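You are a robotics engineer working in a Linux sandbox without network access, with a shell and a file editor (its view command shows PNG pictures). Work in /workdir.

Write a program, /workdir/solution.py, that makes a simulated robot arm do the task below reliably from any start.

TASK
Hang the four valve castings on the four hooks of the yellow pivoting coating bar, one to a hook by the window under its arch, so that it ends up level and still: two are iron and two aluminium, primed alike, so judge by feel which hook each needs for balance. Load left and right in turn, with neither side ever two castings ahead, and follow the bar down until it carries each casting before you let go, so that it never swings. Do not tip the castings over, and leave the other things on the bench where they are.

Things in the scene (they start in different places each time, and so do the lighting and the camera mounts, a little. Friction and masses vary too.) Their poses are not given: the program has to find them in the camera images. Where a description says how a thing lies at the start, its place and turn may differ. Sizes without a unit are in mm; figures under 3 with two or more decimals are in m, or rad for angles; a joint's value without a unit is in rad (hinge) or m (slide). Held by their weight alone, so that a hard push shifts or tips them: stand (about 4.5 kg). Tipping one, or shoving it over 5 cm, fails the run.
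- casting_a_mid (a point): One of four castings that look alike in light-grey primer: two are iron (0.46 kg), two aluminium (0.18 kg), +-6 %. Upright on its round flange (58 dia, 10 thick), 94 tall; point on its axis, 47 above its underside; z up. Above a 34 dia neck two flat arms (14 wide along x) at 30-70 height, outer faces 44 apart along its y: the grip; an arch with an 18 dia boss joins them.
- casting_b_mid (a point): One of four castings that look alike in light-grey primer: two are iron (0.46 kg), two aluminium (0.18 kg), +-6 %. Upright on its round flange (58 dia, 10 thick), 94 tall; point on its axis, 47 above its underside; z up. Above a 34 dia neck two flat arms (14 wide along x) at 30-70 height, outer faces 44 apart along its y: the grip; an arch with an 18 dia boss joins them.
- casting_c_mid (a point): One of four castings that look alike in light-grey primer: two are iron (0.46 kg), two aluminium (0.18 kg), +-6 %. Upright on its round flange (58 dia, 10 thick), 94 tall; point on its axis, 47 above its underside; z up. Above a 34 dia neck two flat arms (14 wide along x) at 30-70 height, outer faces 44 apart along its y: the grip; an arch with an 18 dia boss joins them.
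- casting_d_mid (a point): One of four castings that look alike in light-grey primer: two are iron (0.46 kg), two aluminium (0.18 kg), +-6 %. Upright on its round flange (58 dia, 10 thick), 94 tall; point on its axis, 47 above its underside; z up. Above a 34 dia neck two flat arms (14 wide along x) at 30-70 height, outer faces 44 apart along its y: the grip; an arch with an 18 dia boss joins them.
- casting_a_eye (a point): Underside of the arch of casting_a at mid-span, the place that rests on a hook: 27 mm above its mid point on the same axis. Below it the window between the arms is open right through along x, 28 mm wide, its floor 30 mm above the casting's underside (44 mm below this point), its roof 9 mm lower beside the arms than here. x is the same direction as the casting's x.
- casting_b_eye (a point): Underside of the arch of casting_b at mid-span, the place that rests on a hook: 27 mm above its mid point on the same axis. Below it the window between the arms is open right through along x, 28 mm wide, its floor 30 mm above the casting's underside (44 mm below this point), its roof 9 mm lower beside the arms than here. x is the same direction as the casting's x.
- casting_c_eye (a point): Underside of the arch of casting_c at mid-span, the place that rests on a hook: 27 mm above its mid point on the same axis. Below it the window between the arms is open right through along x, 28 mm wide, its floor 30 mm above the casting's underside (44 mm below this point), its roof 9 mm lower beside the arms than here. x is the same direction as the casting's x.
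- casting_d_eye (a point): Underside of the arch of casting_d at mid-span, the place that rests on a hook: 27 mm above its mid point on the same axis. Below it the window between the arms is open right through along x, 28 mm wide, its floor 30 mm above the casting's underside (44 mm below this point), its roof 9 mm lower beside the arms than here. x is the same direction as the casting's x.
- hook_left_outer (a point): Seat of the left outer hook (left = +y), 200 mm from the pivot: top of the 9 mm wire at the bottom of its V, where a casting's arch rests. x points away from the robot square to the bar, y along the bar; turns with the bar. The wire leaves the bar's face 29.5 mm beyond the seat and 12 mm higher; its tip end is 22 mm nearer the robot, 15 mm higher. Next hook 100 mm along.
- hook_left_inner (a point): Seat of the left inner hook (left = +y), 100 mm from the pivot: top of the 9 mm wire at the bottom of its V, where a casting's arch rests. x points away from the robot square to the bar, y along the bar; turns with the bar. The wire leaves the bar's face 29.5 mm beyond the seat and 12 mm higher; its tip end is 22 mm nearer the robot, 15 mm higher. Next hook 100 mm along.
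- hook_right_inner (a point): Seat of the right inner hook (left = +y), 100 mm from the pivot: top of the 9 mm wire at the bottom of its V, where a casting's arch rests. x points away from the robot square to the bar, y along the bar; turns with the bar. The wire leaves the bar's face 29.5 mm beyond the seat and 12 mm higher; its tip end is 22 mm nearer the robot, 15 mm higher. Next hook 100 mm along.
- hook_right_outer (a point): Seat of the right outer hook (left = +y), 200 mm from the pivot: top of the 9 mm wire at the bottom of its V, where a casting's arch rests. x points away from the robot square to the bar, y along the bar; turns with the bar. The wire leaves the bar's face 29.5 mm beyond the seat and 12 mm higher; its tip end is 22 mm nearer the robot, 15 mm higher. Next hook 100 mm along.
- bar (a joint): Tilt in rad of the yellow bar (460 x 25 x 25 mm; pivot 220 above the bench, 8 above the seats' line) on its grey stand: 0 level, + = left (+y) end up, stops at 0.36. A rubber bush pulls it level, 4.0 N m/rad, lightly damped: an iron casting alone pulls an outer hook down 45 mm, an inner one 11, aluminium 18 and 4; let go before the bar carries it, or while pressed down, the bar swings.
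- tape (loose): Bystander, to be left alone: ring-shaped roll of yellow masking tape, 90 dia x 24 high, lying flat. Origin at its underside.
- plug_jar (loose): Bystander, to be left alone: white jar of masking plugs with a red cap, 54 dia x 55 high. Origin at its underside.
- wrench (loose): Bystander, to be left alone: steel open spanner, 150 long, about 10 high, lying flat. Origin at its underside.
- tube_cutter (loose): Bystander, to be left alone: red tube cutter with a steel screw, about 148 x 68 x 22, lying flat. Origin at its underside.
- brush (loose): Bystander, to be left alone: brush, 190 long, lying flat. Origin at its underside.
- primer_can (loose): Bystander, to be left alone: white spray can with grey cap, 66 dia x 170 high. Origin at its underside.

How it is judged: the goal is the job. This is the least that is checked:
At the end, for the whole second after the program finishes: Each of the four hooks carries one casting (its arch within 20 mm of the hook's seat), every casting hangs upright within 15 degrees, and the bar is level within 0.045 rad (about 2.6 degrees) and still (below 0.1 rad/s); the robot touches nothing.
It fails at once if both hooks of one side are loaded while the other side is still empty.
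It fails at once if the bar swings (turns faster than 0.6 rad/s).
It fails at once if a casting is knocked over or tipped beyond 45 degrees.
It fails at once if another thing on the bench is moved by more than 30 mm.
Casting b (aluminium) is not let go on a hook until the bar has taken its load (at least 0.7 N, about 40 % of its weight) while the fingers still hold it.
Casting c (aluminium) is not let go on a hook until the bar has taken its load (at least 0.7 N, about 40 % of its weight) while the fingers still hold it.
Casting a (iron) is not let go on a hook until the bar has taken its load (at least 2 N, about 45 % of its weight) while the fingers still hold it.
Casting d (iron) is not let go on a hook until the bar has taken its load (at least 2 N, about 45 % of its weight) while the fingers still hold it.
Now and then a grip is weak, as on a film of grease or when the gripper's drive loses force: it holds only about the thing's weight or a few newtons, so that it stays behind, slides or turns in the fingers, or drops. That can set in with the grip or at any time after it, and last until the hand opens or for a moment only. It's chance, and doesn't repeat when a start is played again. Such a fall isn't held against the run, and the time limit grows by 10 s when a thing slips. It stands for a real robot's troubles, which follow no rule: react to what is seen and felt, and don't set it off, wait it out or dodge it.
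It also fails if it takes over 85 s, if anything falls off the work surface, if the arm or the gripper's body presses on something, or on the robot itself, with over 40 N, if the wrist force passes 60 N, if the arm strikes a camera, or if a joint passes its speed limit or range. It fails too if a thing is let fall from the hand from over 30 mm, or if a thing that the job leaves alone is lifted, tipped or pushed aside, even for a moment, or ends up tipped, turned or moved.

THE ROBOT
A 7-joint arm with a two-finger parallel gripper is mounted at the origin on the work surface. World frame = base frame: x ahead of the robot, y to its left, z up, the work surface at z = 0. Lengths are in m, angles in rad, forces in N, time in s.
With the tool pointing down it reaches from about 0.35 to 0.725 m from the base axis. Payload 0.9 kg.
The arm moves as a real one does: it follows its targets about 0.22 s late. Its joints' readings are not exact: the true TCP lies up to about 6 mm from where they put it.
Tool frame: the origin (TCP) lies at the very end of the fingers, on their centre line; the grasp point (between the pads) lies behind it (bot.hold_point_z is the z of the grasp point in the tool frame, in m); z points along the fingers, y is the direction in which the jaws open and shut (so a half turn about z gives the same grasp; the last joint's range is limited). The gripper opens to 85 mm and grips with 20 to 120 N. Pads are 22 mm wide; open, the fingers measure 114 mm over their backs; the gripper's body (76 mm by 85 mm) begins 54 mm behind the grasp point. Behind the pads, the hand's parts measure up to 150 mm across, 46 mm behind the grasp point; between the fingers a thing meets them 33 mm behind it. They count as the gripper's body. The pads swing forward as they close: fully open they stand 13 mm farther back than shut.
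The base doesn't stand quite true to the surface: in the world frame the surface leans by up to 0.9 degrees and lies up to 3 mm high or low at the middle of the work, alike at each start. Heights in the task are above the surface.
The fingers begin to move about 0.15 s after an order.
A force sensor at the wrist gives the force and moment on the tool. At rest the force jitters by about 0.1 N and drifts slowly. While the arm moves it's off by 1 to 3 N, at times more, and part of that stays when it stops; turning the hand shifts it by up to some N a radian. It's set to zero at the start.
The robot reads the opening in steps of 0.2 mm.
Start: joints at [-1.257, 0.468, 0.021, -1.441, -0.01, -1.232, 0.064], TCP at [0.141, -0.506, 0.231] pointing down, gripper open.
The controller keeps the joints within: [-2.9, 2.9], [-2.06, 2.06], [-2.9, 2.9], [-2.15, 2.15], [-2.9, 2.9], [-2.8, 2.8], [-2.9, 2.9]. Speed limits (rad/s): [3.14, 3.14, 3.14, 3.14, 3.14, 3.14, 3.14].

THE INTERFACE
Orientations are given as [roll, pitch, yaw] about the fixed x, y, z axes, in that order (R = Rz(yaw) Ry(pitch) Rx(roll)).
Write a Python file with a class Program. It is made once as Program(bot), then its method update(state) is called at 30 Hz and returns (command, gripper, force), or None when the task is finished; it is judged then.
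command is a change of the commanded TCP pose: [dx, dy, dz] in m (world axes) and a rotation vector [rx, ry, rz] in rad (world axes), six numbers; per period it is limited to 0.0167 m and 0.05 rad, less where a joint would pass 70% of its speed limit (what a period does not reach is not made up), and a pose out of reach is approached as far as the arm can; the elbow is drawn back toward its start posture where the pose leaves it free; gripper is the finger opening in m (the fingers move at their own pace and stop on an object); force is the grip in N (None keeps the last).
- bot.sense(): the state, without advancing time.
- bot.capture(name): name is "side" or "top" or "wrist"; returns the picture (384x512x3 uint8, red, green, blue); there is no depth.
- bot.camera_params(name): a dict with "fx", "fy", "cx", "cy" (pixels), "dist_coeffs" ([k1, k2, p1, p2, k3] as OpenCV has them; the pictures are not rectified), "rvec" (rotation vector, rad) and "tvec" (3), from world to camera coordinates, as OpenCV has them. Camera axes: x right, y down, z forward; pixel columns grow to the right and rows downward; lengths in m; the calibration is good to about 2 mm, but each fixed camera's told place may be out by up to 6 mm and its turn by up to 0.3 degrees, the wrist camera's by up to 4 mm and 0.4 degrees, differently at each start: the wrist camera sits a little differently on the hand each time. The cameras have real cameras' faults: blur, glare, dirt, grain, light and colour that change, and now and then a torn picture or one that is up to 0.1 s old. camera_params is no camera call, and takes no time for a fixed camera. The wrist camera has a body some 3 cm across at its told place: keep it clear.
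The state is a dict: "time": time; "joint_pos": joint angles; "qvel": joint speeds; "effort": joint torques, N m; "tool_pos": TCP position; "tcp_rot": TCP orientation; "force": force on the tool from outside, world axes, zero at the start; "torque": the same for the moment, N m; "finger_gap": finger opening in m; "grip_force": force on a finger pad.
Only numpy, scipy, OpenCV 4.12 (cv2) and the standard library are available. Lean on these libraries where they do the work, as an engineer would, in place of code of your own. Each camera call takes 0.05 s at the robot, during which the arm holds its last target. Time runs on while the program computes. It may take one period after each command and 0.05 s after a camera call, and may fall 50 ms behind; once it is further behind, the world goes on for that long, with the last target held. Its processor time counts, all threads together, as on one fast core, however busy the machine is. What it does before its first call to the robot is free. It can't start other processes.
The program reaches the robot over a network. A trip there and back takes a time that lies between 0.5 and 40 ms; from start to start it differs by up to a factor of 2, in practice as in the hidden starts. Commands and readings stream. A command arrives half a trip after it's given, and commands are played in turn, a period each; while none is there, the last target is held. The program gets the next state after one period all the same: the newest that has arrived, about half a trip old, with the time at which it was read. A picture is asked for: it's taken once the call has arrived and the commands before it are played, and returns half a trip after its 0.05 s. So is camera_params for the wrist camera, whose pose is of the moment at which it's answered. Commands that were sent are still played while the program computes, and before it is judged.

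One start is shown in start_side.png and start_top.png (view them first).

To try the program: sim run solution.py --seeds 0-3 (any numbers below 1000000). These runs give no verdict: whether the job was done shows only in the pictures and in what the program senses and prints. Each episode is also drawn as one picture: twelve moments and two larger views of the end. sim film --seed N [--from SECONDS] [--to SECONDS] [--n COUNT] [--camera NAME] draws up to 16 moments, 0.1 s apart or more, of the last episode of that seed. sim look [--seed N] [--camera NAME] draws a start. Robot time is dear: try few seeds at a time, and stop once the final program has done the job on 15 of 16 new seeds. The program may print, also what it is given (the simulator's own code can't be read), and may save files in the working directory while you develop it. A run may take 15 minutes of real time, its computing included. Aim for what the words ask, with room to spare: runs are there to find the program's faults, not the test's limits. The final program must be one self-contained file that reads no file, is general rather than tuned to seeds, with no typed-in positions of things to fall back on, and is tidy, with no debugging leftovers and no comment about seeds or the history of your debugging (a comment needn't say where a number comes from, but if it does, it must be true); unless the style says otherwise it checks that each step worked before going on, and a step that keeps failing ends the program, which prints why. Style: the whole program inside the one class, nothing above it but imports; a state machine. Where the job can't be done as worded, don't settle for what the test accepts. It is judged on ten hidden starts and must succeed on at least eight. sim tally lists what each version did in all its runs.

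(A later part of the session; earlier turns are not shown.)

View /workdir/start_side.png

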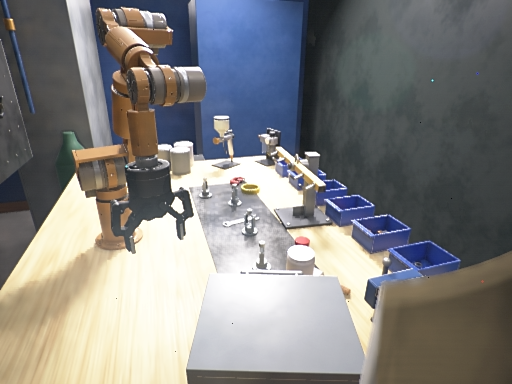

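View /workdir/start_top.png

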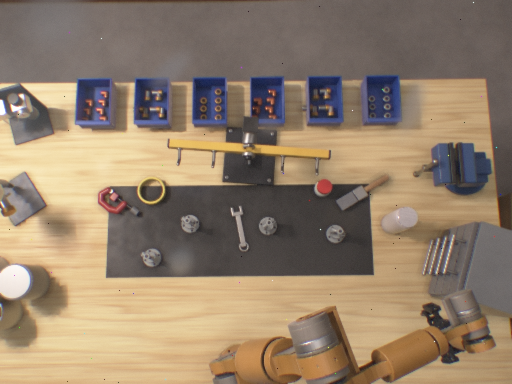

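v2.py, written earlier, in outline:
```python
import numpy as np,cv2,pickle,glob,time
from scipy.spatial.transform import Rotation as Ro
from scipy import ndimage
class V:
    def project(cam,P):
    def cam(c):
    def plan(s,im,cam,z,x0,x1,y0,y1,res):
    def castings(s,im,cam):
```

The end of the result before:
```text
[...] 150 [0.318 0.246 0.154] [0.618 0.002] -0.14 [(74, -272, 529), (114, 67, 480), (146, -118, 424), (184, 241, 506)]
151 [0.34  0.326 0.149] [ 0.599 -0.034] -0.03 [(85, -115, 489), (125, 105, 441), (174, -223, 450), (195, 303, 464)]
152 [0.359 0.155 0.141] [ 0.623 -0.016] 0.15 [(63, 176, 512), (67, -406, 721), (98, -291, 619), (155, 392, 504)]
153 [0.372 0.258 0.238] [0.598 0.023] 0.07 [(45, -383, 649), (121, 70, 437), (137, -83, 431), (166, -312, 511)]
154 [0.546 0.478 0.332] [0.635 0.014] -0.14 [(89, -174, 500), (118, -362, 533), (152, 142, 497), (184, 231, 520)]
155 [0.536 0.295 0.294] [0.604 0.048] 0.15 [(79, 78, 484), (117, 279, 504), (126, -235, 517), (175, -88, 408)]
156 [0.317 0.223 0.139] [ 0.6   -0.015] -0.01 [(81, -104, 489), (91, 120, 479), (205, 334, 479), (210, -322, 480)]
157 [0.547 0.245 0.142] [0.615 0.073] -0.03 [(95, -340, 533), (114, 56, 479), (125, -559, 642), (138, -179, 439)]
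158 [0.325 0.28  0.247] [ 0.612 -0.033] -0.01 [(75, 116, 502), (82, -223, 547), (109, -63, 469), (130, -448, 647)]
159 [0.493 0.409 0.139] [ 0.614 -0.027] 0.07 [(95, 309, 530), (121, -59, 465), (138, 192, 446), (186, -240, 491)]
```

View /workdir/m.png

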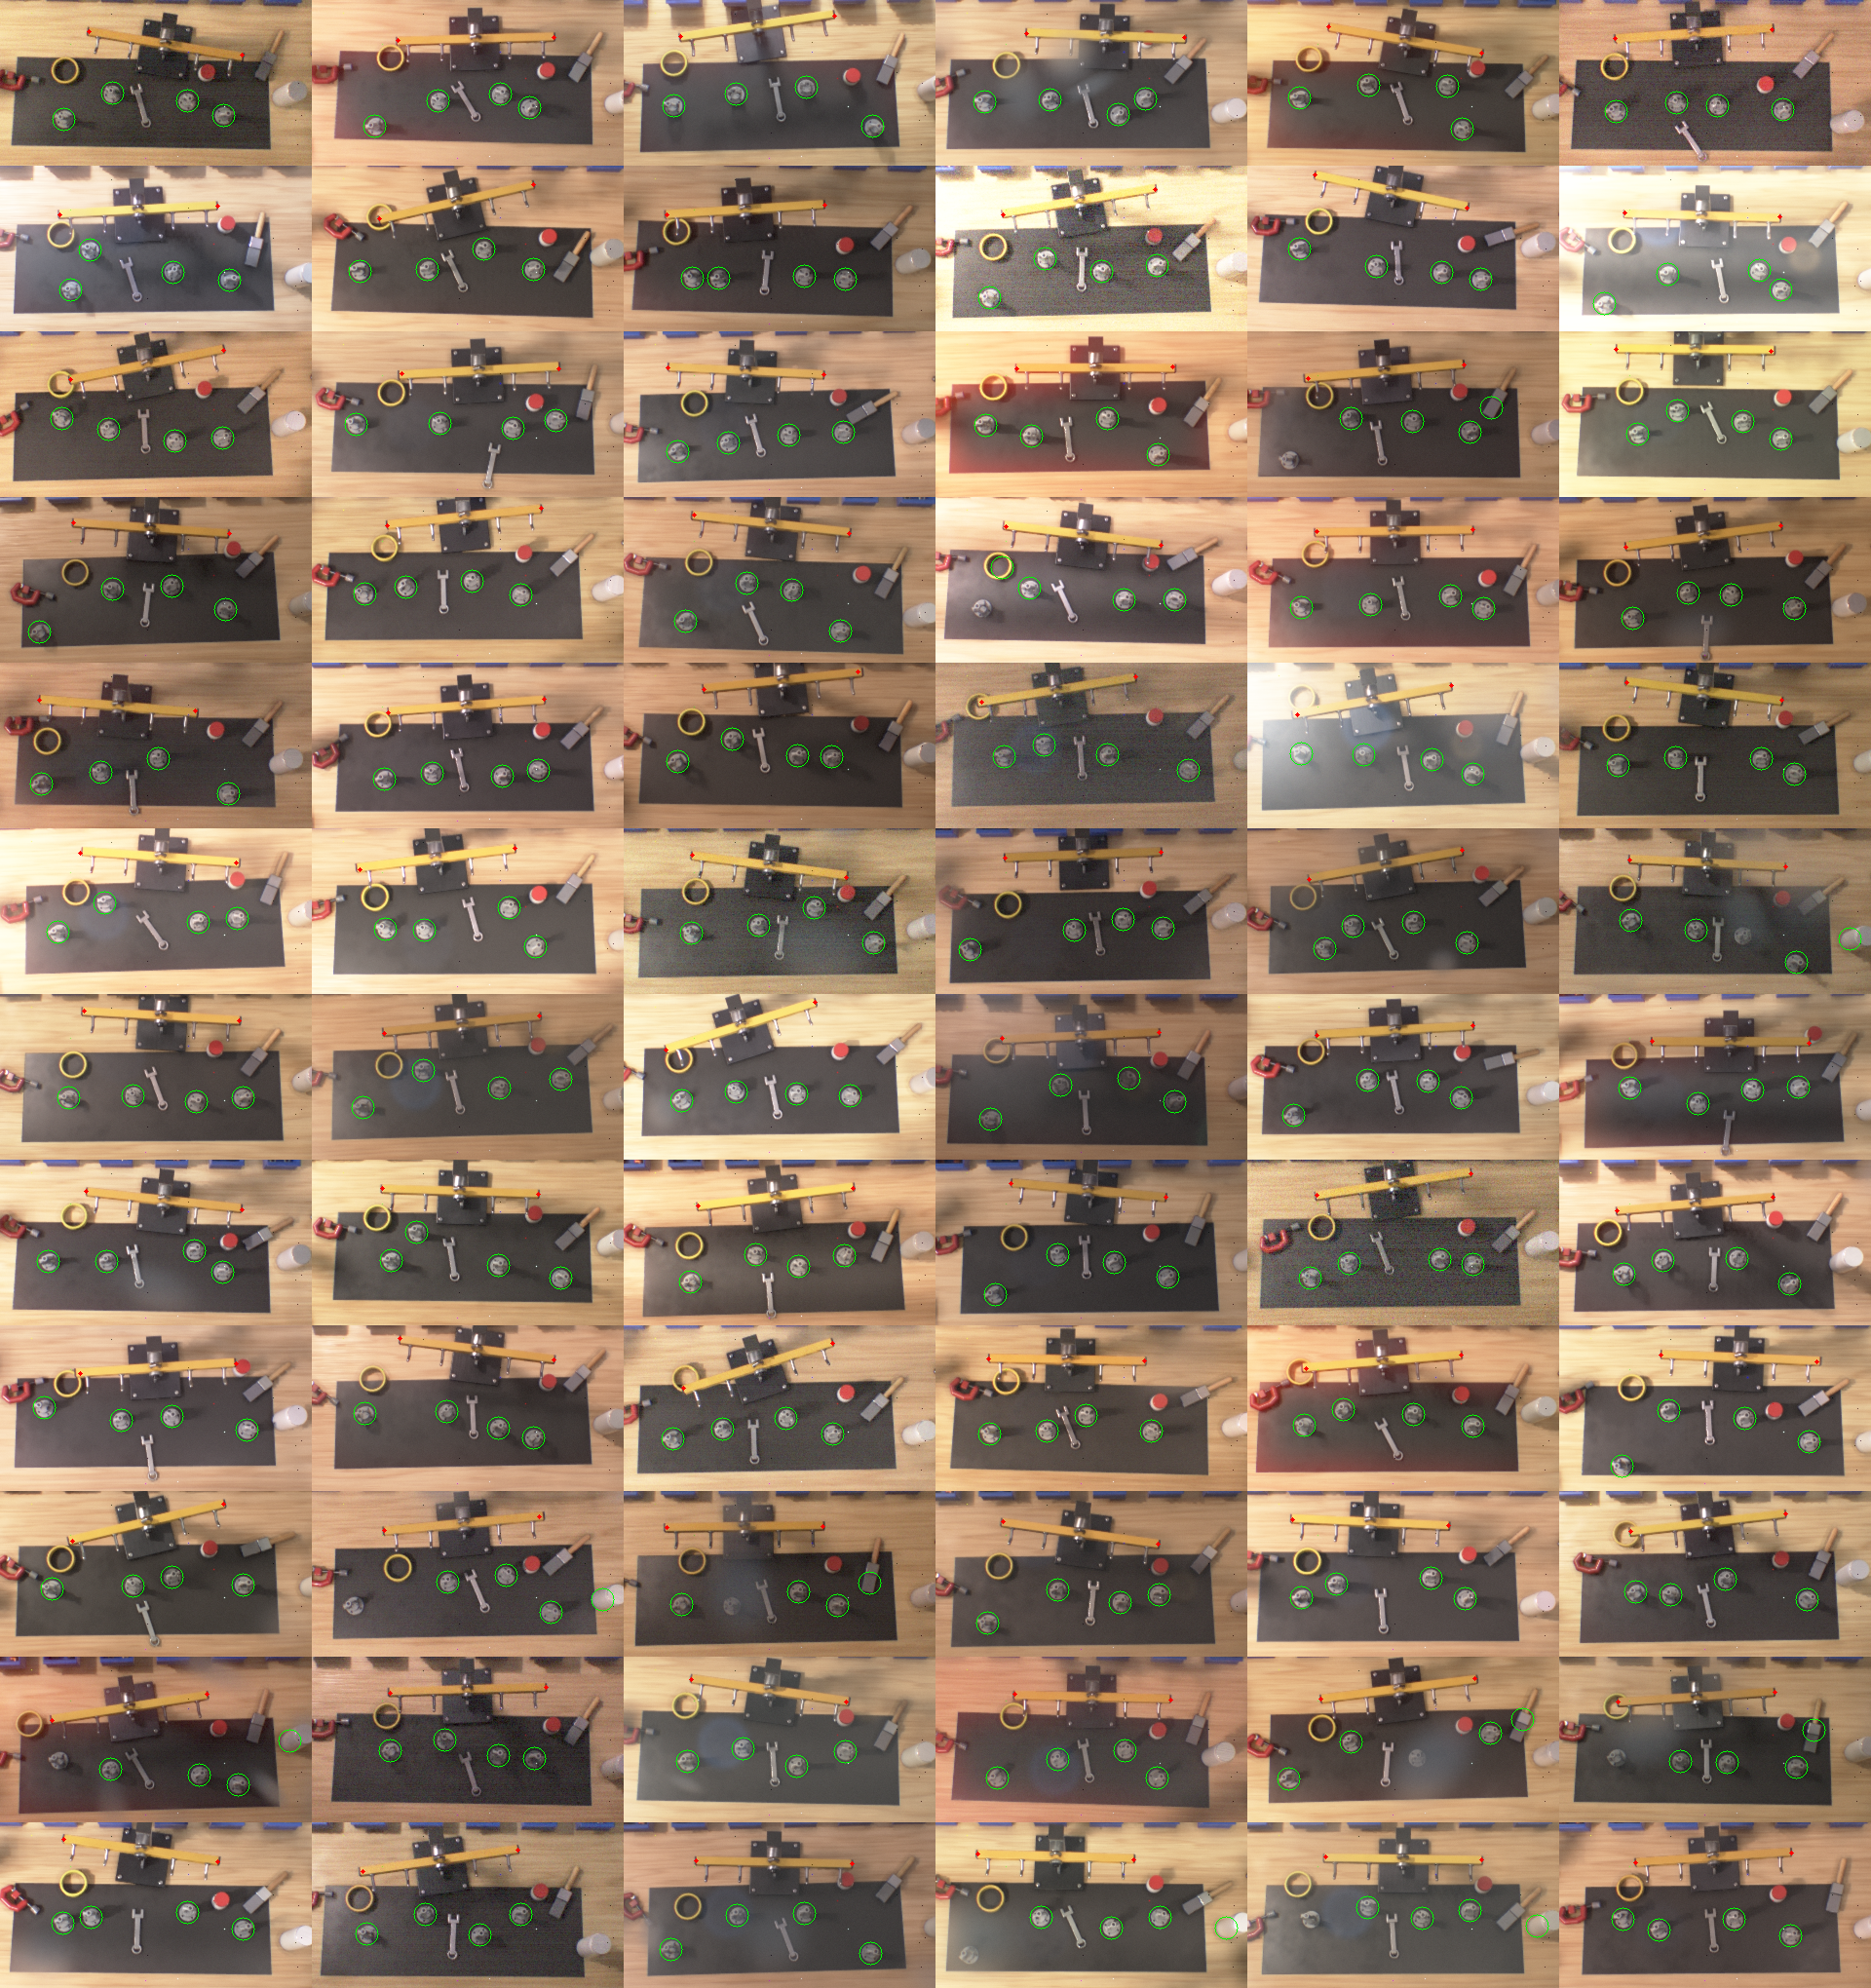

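```bash
cd /workdir; cat > v4.py <<'E'
import numpy as np,cv2,pickle,glob,time
from scipy.spatial.transform import Rotation as Ro
from scipy.optimize import least_squares
from v2 import V
np.set_printoptions(precision=4,suppress=True,linewidth=170)
class V4(V):
    @staticmethod
    def line(a,b,n,pol=0,inward=(0,0,0)):
        a,b=np.array(a)/1e3,np.array(b)/1e3
        P=a+np.linspace(0,1,n)[:,None]*(b-a)
        return np.c_[P,np.tile(np.r_[(b-a)/np.linalg.norm(b-a),inward,pol],(n,1))]
    @staticmethod
    def circle(c,r,n,pol):
        a=np.arange(n)*2*np.pi/n; u=np.c_[np.cos(a),np.sin(a),0*a]
        return np.c_[(np.array(c)+r*u)/1e3,-u[:,1],u[:,0],0*a,-u,np.full(n,pol)]
    def profile(s,view,E,R,t,reach):
        P=E[:,:3]@R.T+t
        uv=s.project(view,P); d=s.project(view,P+1e-4*E[:,3:6]@R.T)-uv
        n=np.c_[-d[:,1],d[:,0]]/(np.linalg.norm(d,axis=1,keepdims=True)+1e-12)
        flip=((s.project(view,P+1e-4*E[:,6:9]@R.T)-uv)*n).sum(1)<0
        n[flip]*=-1
        k=np.arange(-reach-1,reach+1.01,.5)
        grid=(uv[:,None]+k[None,:,None]*n[:,None]).astype('f4')
        v=cv2.remap(view['im'],grid,None,cv2.INTER_LINEAR,borderMode=cv2.BORDER_REPLICATE)
        g=v[:,2:]-v[:,:-2]
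        g=np.where(E[:,9:]==0,np.sqrt((g*g).mean(2)),np.maximum(g.mean(2)*E[:,9:],0))
        inside=(uv>3).all(1)&(uv<[508,380]).all(1)
        return uv,n,k[1:-1],g*inside[:,None],inside
    def fit(s,views,edges,place,x0,sigma,reaches):
        x0=np.array(x0,float);x=x0.copy()
        for reach in reaches:
            R,t=place(x);obs=[];total=0
            for v in views:
                E=edges(R.T@(v['p']-t))
                uv,n,k,g,inside=s.profile(v,E,R,t,reach)
                j=(g*(1-.5*(k/(reach+1))**2))[:,1:-1].argmax(1)+1; i=np.arange(len(j))
                a,b,c=g[i,j-1],g[i,j],g[i,j+1]
                ok=(b>.04)&(b>=a)&(b>=c)
                off=k[j]+.25*(a-c)/np.minimum(a-2*b+c,-1e-6)
                obs.append((v,E[ok,:3],(uv+off[:,None]*n)[ok],n[ok],np.minimum(b[ok]/.2,1)**.5));total+=inside.sum()
            def miss(x):
                R,t=place(x)
                return np.concatenate([((s.project(v,P@R.T+t)-uv)*n).sum(1) for v,P,uv,n,w in obs])
            w=np.concatenate([o[4] for o in obs]);c=max(reach/4,.5)
            def res(x):
                r=miss(x); return np.r_[w*r/(1+(r/c)**2)**.4,(x-x0)/sigma]
            x=least_squares(res,x,x_scale=sigma,method='lm',ftol=1e-3,max_nfev=60).x
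        return x,(w*(np.abs(miss(x))<.9)).sum()/max(total,1)
    @staticmethod
    def prep(im):
        return cv2.GaussianBlur(np.log(im.astype('f4')+30),(0,0),.7)
    def draw(s,im,v,E,R,t,z=3):
        for u in s.project(v,E[:,:3]@R.T+t):
            if np.abs(u).max()<2000: cv2.circle(im,tuple(np.round((u+.5)*z-.5).astype(int).tolist()),1,(0,0,255),-1)
    def finger_edges(s,eye=None,h=42.68,z=-13,w=11,th=7.5):
        E=[]
        for g in (1,-1):
            E+=[s.line((-w+2,g*h,z),(w-2,g*h,z),10,-1,(0,g,0)),s.line((w,g*(h+1.5),z),(w,g*(h+th-1.5),z),8,-1,(-1,0,0)),
                s.line((-w,g*h,z-3),(-w,g*h,z-25),10,-1,(1,0,0))]
        return np.vstack(E)
if __name__=='__main__':
    s=V4();ims=[];X=[]
    for f in sorted(glob.glob('d/start*')):
        d=pickle.load(open(f,'rb'));st=d['st'];im,c=d['wrist'];v=s.cam(c);v['im']=s.prep(im)
        Rt=Ro.from_euler('xyz',st['tcp_rot']).as_matrix()
        place=lambda x:(Rt,st['tool_pos']+Rt@x);t=time.time()
        x,q=s.fit([v],s.finger_edges,place,np.zeros(3),np.full(3,.004),(16,8,3,2));print(x*1e3,q,time.time()-t);X.append(x)
        o=cv2.resize((255*(im[...,::-1]/255)**.6).astype('u1'),None,fx=3,fy=3,interpolation=cv2.INTER_CUBIC);s.draw(o,v,s.finger_edges(),*place(x));ims.append(np.hstack([o[690:1050,300:540],o[690:1050,1020:1260]]))
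    print(np.mean(X,0),np.std(X,0))
    cv2.imwrite('m.png',np.vstack([np.hstack(ims[i:i+4]) for i in range(0,12,4)]))
E
python3 v4.py
```

View /workdir/m.png

```text
[-4.1936  0.346  -0.3631] 0.5534171201746704 0.01562356948852539
[-1.0122 -0.2053 -2.5694] 0.5967520680963236 0.01251363754272461
[-1.8239 -3.4842 -3.3044] 0.5798804914187242 0.010911226272583008
[-3.3919  0.8706 -2.1032] 0.49347140326177197 0.012140274047851562
[-0.4875 -0.3149  2.0451] 0.5509353465884966 0.01284170150756836
[-1.4755  0.9324 -3.5737] 0.5433147961515423 0.014262676239013672
[1.5897 0.7406 0.6777] 0.5342173429378861 0.011305570602416992
[-1.3328 -1.3712 -1.8371] 0.4993171405834304 0.011522769927978516
[ 0.0522 -1.8139 -1.5045] 0.5944598038583339 0.013873815536499023
[-1.3159  1.3616 -1.8195] 0.5404738729195377 0.01127171516418457
[-3.5857 -2.884   0.7638] 0.5309737824547545 0.01173543930053711
[-4.5112  0.9037  0.1184] 0.5708584909708676 0.014527320861816406
[-0.0018 -0.0004 -0.0011] [0.0017 0.0015 0.0017]
```

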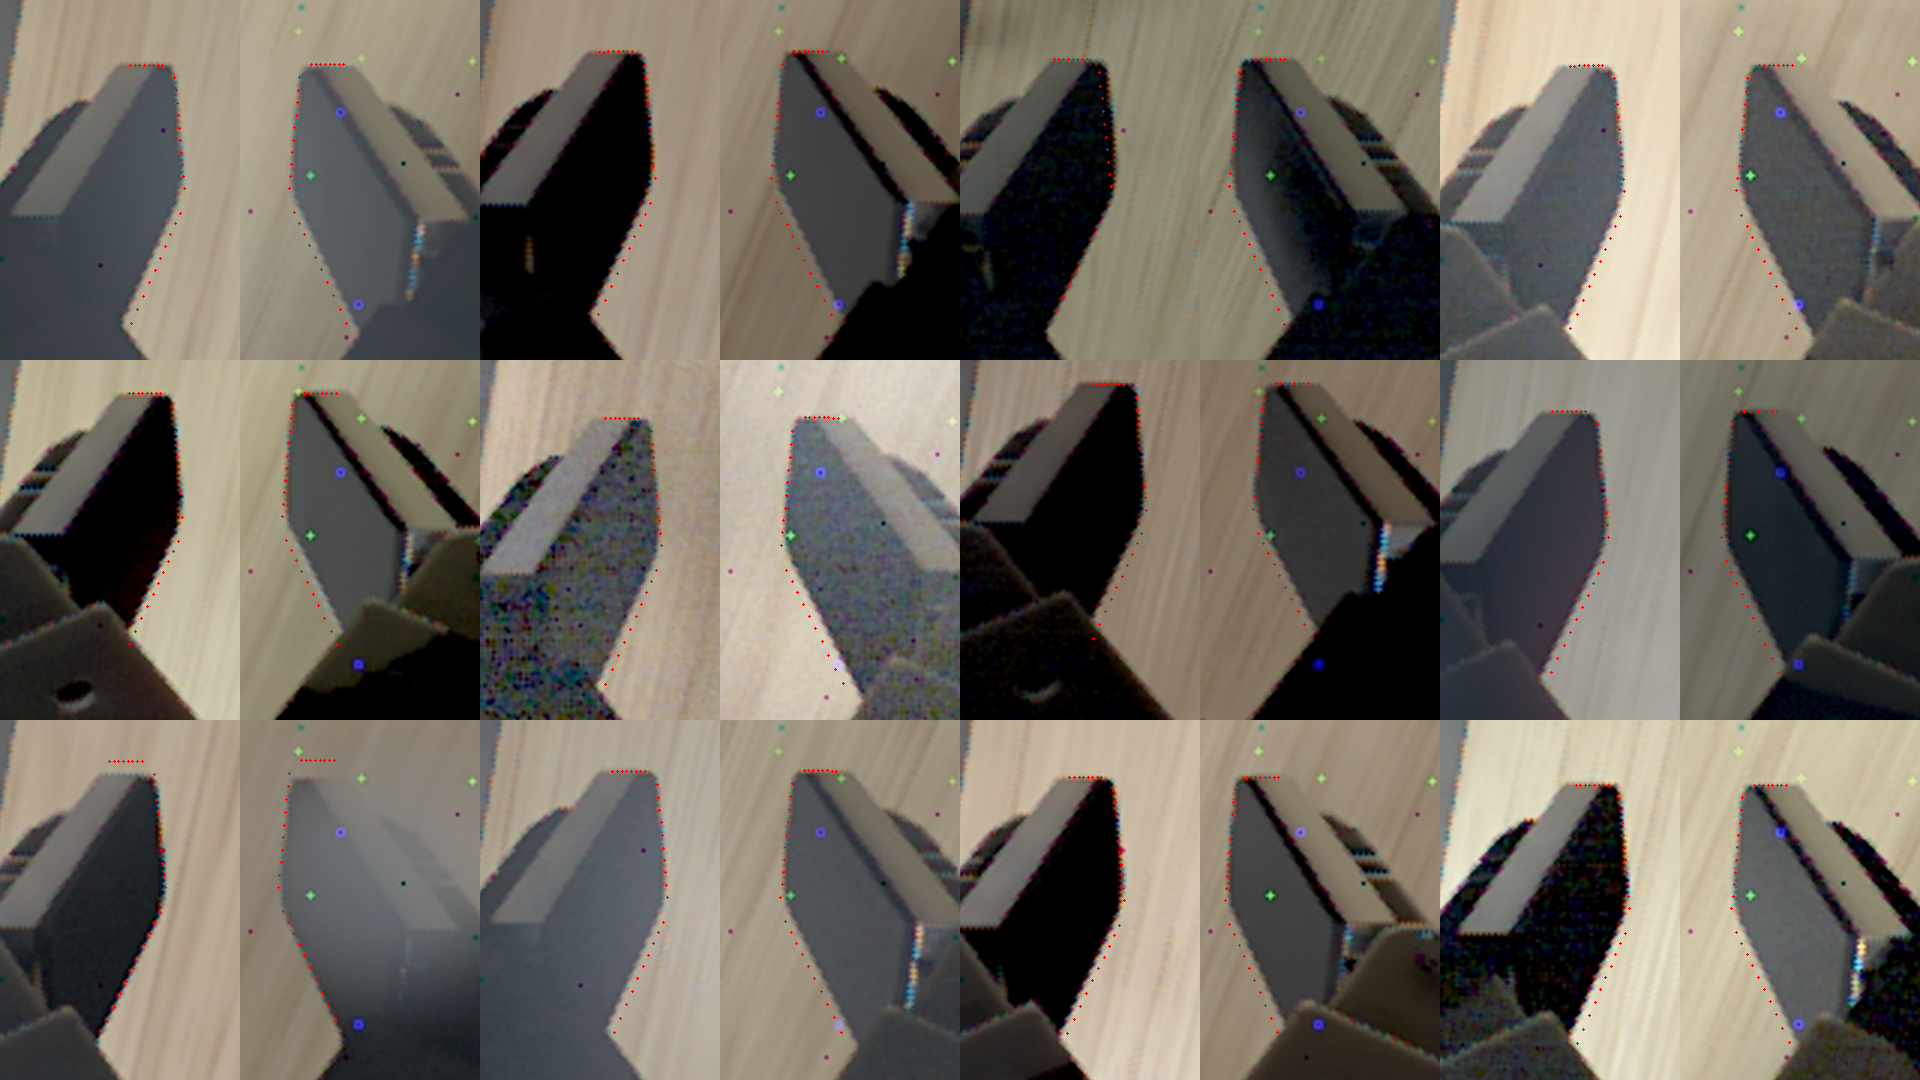

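```bash
cd /workdir; python3 - <<'E'
s=open('v4.py').read()
s=s.replace("g=v[:,2:]-v[:,:-2]","g=(v[:,2:]-v[:,:-2])/(v.mean((1,2),keepdims=True)+30)")
s=s.replace("np.log(im.astype('f4')+30)","im.astype('f4')")
open('v4.py','w').write(s)
E
cat > t.py <<'E'
from v4 import *
s=V4();D=[pickle.load(open(f,'rb')) for f in sorted(glob.glob('d/start*'))]
for w in (9.5,10,10.5,11):
  for h in (42.68,43.3):
    X=[]
    for d in D:
        st=d['st'];im,c=d['wrist'];v=s.cam(c);v['im']=s.prep(im)
        Rt=Ro.from_euler('xyz',st['tcp_rot']).as_matrix()
        x,q=s.fit([v],lambda e:s.finger_edges(w=w,h=h),lambda x:(Rt,st['tool_pos']+Rt@x),np.zeros(3),np.full(3,.004),(16,8,3,2));X.append([*x*1e3,q])
    print(w,h,np.mean(X,0),np.std(X,0),np.min(X,0)[3])
E
python3 t.py
cat > v5.py <<'E'
from v4 import *
class V5(V4):
    def casting_edges(s,eye,hr=23,hs=3.3,bi=5.5):
        L,C=s.line,s.circle
        E=[C((0,0,94),9,20,1),C((0,0,94),bi,16,-1),C((0,0,10),29,56,1)]
        for i in (1,-1):
            for j in (1,-1):
                E+=[C((i*hr*.7071,j*hr*.7071,10),hs,10,-1),L((7*i,22*j,36),(7*i,22*j,68),8),L((7*i,14*j,38),(7*i,14*j,60),4)]
            E+=[L((-5,22*i,70),(5,22*i,70),4)]
        E=np.vstack(E)
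        ray=eye-E[:,:3];ray/=np.linalg.norm(ray,axis=1,keepdims=True)
        Q=np.abs(E[:,None,:3]+ray[:,None]*np.arange(.002,.1,.003)[:,None])*1e3
        x,y,z=Q.T;r=np.hypot(x,y)
        solid=((r<17.5)&(z<30))|((x<6.8)&(y>14.2)&(y<21.8)&(z<69.8))|((x<6.8)&(y<21)&(np.abs(z-81+.65*y)<7))|((r<9.5)&(z>76)&(z<93.8))
        return E[~solid.any(0)]
    @staticmethod
    def upright(x):
        c,n=np.cos(x[3]),np.sin(x[3]);return np.array([[c,-n,0],[n,c,0],[0,0,1]]),x[:3]
    def bosses(s,v,box,res=.001):
        g,P=s.plan(v['im'],v,.094,*box,res);g=g.mean(2)
        g=np.log(g+30)
        dy,dx=np.mgrid[-14:15,-14:15]*res;r=np.hypot(dx,dy);sec=((np.arctan2(dy,dx)+np.pi)/(2*np.pi)*6).astype(int)%6
        def avg(m): m=m.astype('f4');return cv2.filter2D(g,-1,m/m.sum())
        core=avg(r<.004);ring=[avg((r>.006)&(r<.0085)&(sec==k)) for k in range(6)]
        out=avg((r>.0105)&(r<.013))
        sc=np.minimum(np.min(ring,0)-core,2*(np.mean(ring,0)-out))
        o=[]
        for k in range(6):
            i,j=np.unravel_index(sc.argmax(),sc.shape);o.append((P[i,j,:2],sc[i,j]));cv2.circle(sc,(int(j),int(i)),20,-9,-1)
        return o
    def yaw_scan(s,views,x):
        yaws=np.radians(np.arange(-90,90,6));sc=np.zeros(len(yaws))
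        for i,a in enumerate(yaws):
            R,t=s.upright(np.r_[x[:3],a])
            for v in views:
                E=s.casting_edges(R.T@(v['p']-t));E=E[E[:,9]<1]
                g=s.profile(v,E,R,t,0.5)[3]
                sc[i]+=(np.minimum(g.max(1),.2)-.06).sum()
        return yaws,sc
if __name__=='__main__':
    s=V5();ims=[]
    for f in sorted(glob.glob('d/p1*')):
        log,pics,cs,b=pickle.load(open(f,'rb'))
        for k in range(9):
            tag,im,c,st,p=pics[k];v=s.cam(c);v['im']=s.prep(im);c0=cs[k//3];t0=time.time()
            o=s.bosses(v,(c0[0]-.06,c0[0]+.06,c0[1]-.06,c0[1]+.06))
            x=np.r_[o[0][0],0,0]
            x,q=s.fit([v],lambda e:(lambda E:E[(E[:,9]==1)|(E[:,2]>.09)])(s.casting_edges(e)),s.upright,x,np.array([.01,.01,.006,1e-3]),(4,2))
            yaws,sc=s.yaw_scan([v],x);i=sc.argmax();x[3]=yaws[i]
            x,q=s.fit([v],s.casting_edges,s.upright,x,np.array([.01,.01,.006,.1]),(2,1.5))
            print(tag,round(o[0][1],2),round(o[1][1],2),x,round(q,2),sc[i].round(1),sc[(i+15)%30].round(1),round(time.time()-t0,3))
            o=cv2.resize(im[...,::-1],None,fx=3,fy=3,interpolation=cv2.INTER_CUBIC);R,t=s.upright(x);s.draw(o,v,s.casting_edges(R.T@(v['p']-t)),R,t)
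            u=(s.project(v,t+[0,0,.045])*3).astype(int);ims.append(o[u[1]-160:u[1]+160,u[0]-150:u[0]+150])
    cv2.imwrite('m.png',np.vstack([np.hstack(ims[i:i+6]) for i in range(0,18,6)]))
E
python3 v5.py
```

View /workdir/m.png

```text
9.5 42.68 [-0.9047 -0.3389 -0.531   0.8006] [1.6914 1.4628 1.5992 0.0417] 0.7333603217074555
9.5 43.3 [-1.8596 -0.3208  1.2808  0.7172] [1.7126 1.4846 1.6503 0.0641] 0.57284225646269
10 42.68 [-0.9724 -0.3227 -0.864   0.86  ] [1.6429 1.4332 1.6043 0.0605] 0.7173288305730899
10 43.3 [-2.0754 -0.2909  1.1049  0.8933] [1.6866 1.4481 1.6417 0.0499] 0.7567931394822732
10.5 42.68 [-1.3111 -0.4121 -1.1378  0.6637] [1.5737 1.4297 1.7218 0.0447] 0.6004563882128123
10.5 43.3 [-2.0257 -0.3048  0.6501  0.7441] [1.7443 1.4702 1.4429 0.0743] 0.625
11 42.68 [-1.9523 -0.3534 -0.9681  0.5547] [1.5944 1.404  1.7541 0.0378] 0.44860953969868256
11 43.3 [-2.7179 -0.3431  0.5573  0.5609] [1.6037 1.4713 1.682  0.0261] 0.5041396349990709
c25 0.4 0.09 [ 0.3933 -0.2718 -0.0112  0.0275] 0.52 5.2 2.4 0.091
c13 0.45 0.1 [ 0.3924 -0.2711 -0.011   0.0336] 0.57 5.5 3.0 0.099
c13b 0.46 0.06 [ 0.3932 -0.271  -0.0126  0.0373] 0.52 5.2 2.7 0.114
c25 0.47 0.08 [ 0.4384 -0.1502 -0.0083 -0.6357] 0.61 5.3 2.7 0.125
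c13 0.53 0.04 [ 0.4371 -0.1496 -0.0123 -0.6339] 0.55 5.8 2.3 0.113
c13b 0.56 0.07 [ 0.4379 -0.1497 -0.0129 -0.6266] 0.56 5.2 2.6 0.09
c25 0.6 0.21 [ 0.4595  0.0999 -0.0091 -0.6177] 0.63 6.1 2.8 0.095
c13 0.62 0.11 [ 0.4581  0.1011 -0.0135 -0.6183] 0.5 6.3 2.6 0.092
c13b 0.63 0.09 [ 0.4592  0.1004 -0.0093 -0.6105] 0.57 5.6 2.3 0.112
c25 0.32 0.19 [ 0.4481 -0.2193 -0.0055  0.3072] 0.51 3.8 1.0 0.111
c13 0.35 0.15 [ 0.4472 -0.2198 -0.008   0.3141] 0.49 4.1 1.8 0.099
c13b 0.3 0.14 [ 0.4475 -0.2197 -0.0073  0.2974] 0.43 3.0 0.7 0.085
c25 0.58 0.44 [ 0.3895 -0.0694  0.      0.1263] 0.11 -0.1 -0.5 0.081
c13 0.39 0.34 [ 0.3926 -0.1333 -0.0056  0.5143] 0.49 5.2 1.9 0.083
c13b 0.46 0.34 [ 0.3926 -0.1334 -0.0057  0.5037] 0.46 5.9 2.3 0.084
c25 0.46 0.15 [ 0.4418  0.0905 -0.0042  0.3026] 0.52 6.4 2.7 0.073
c13 0.46 0.14 [ 0.4408  0.0904 -0.01    0.2786] 0.57 5.6 3.1 0.075
c13b 0.5 0.13 [ 0.4411  0.0904 -0.0107  0.2846] 0.52 5.2 2.7 0.089
```

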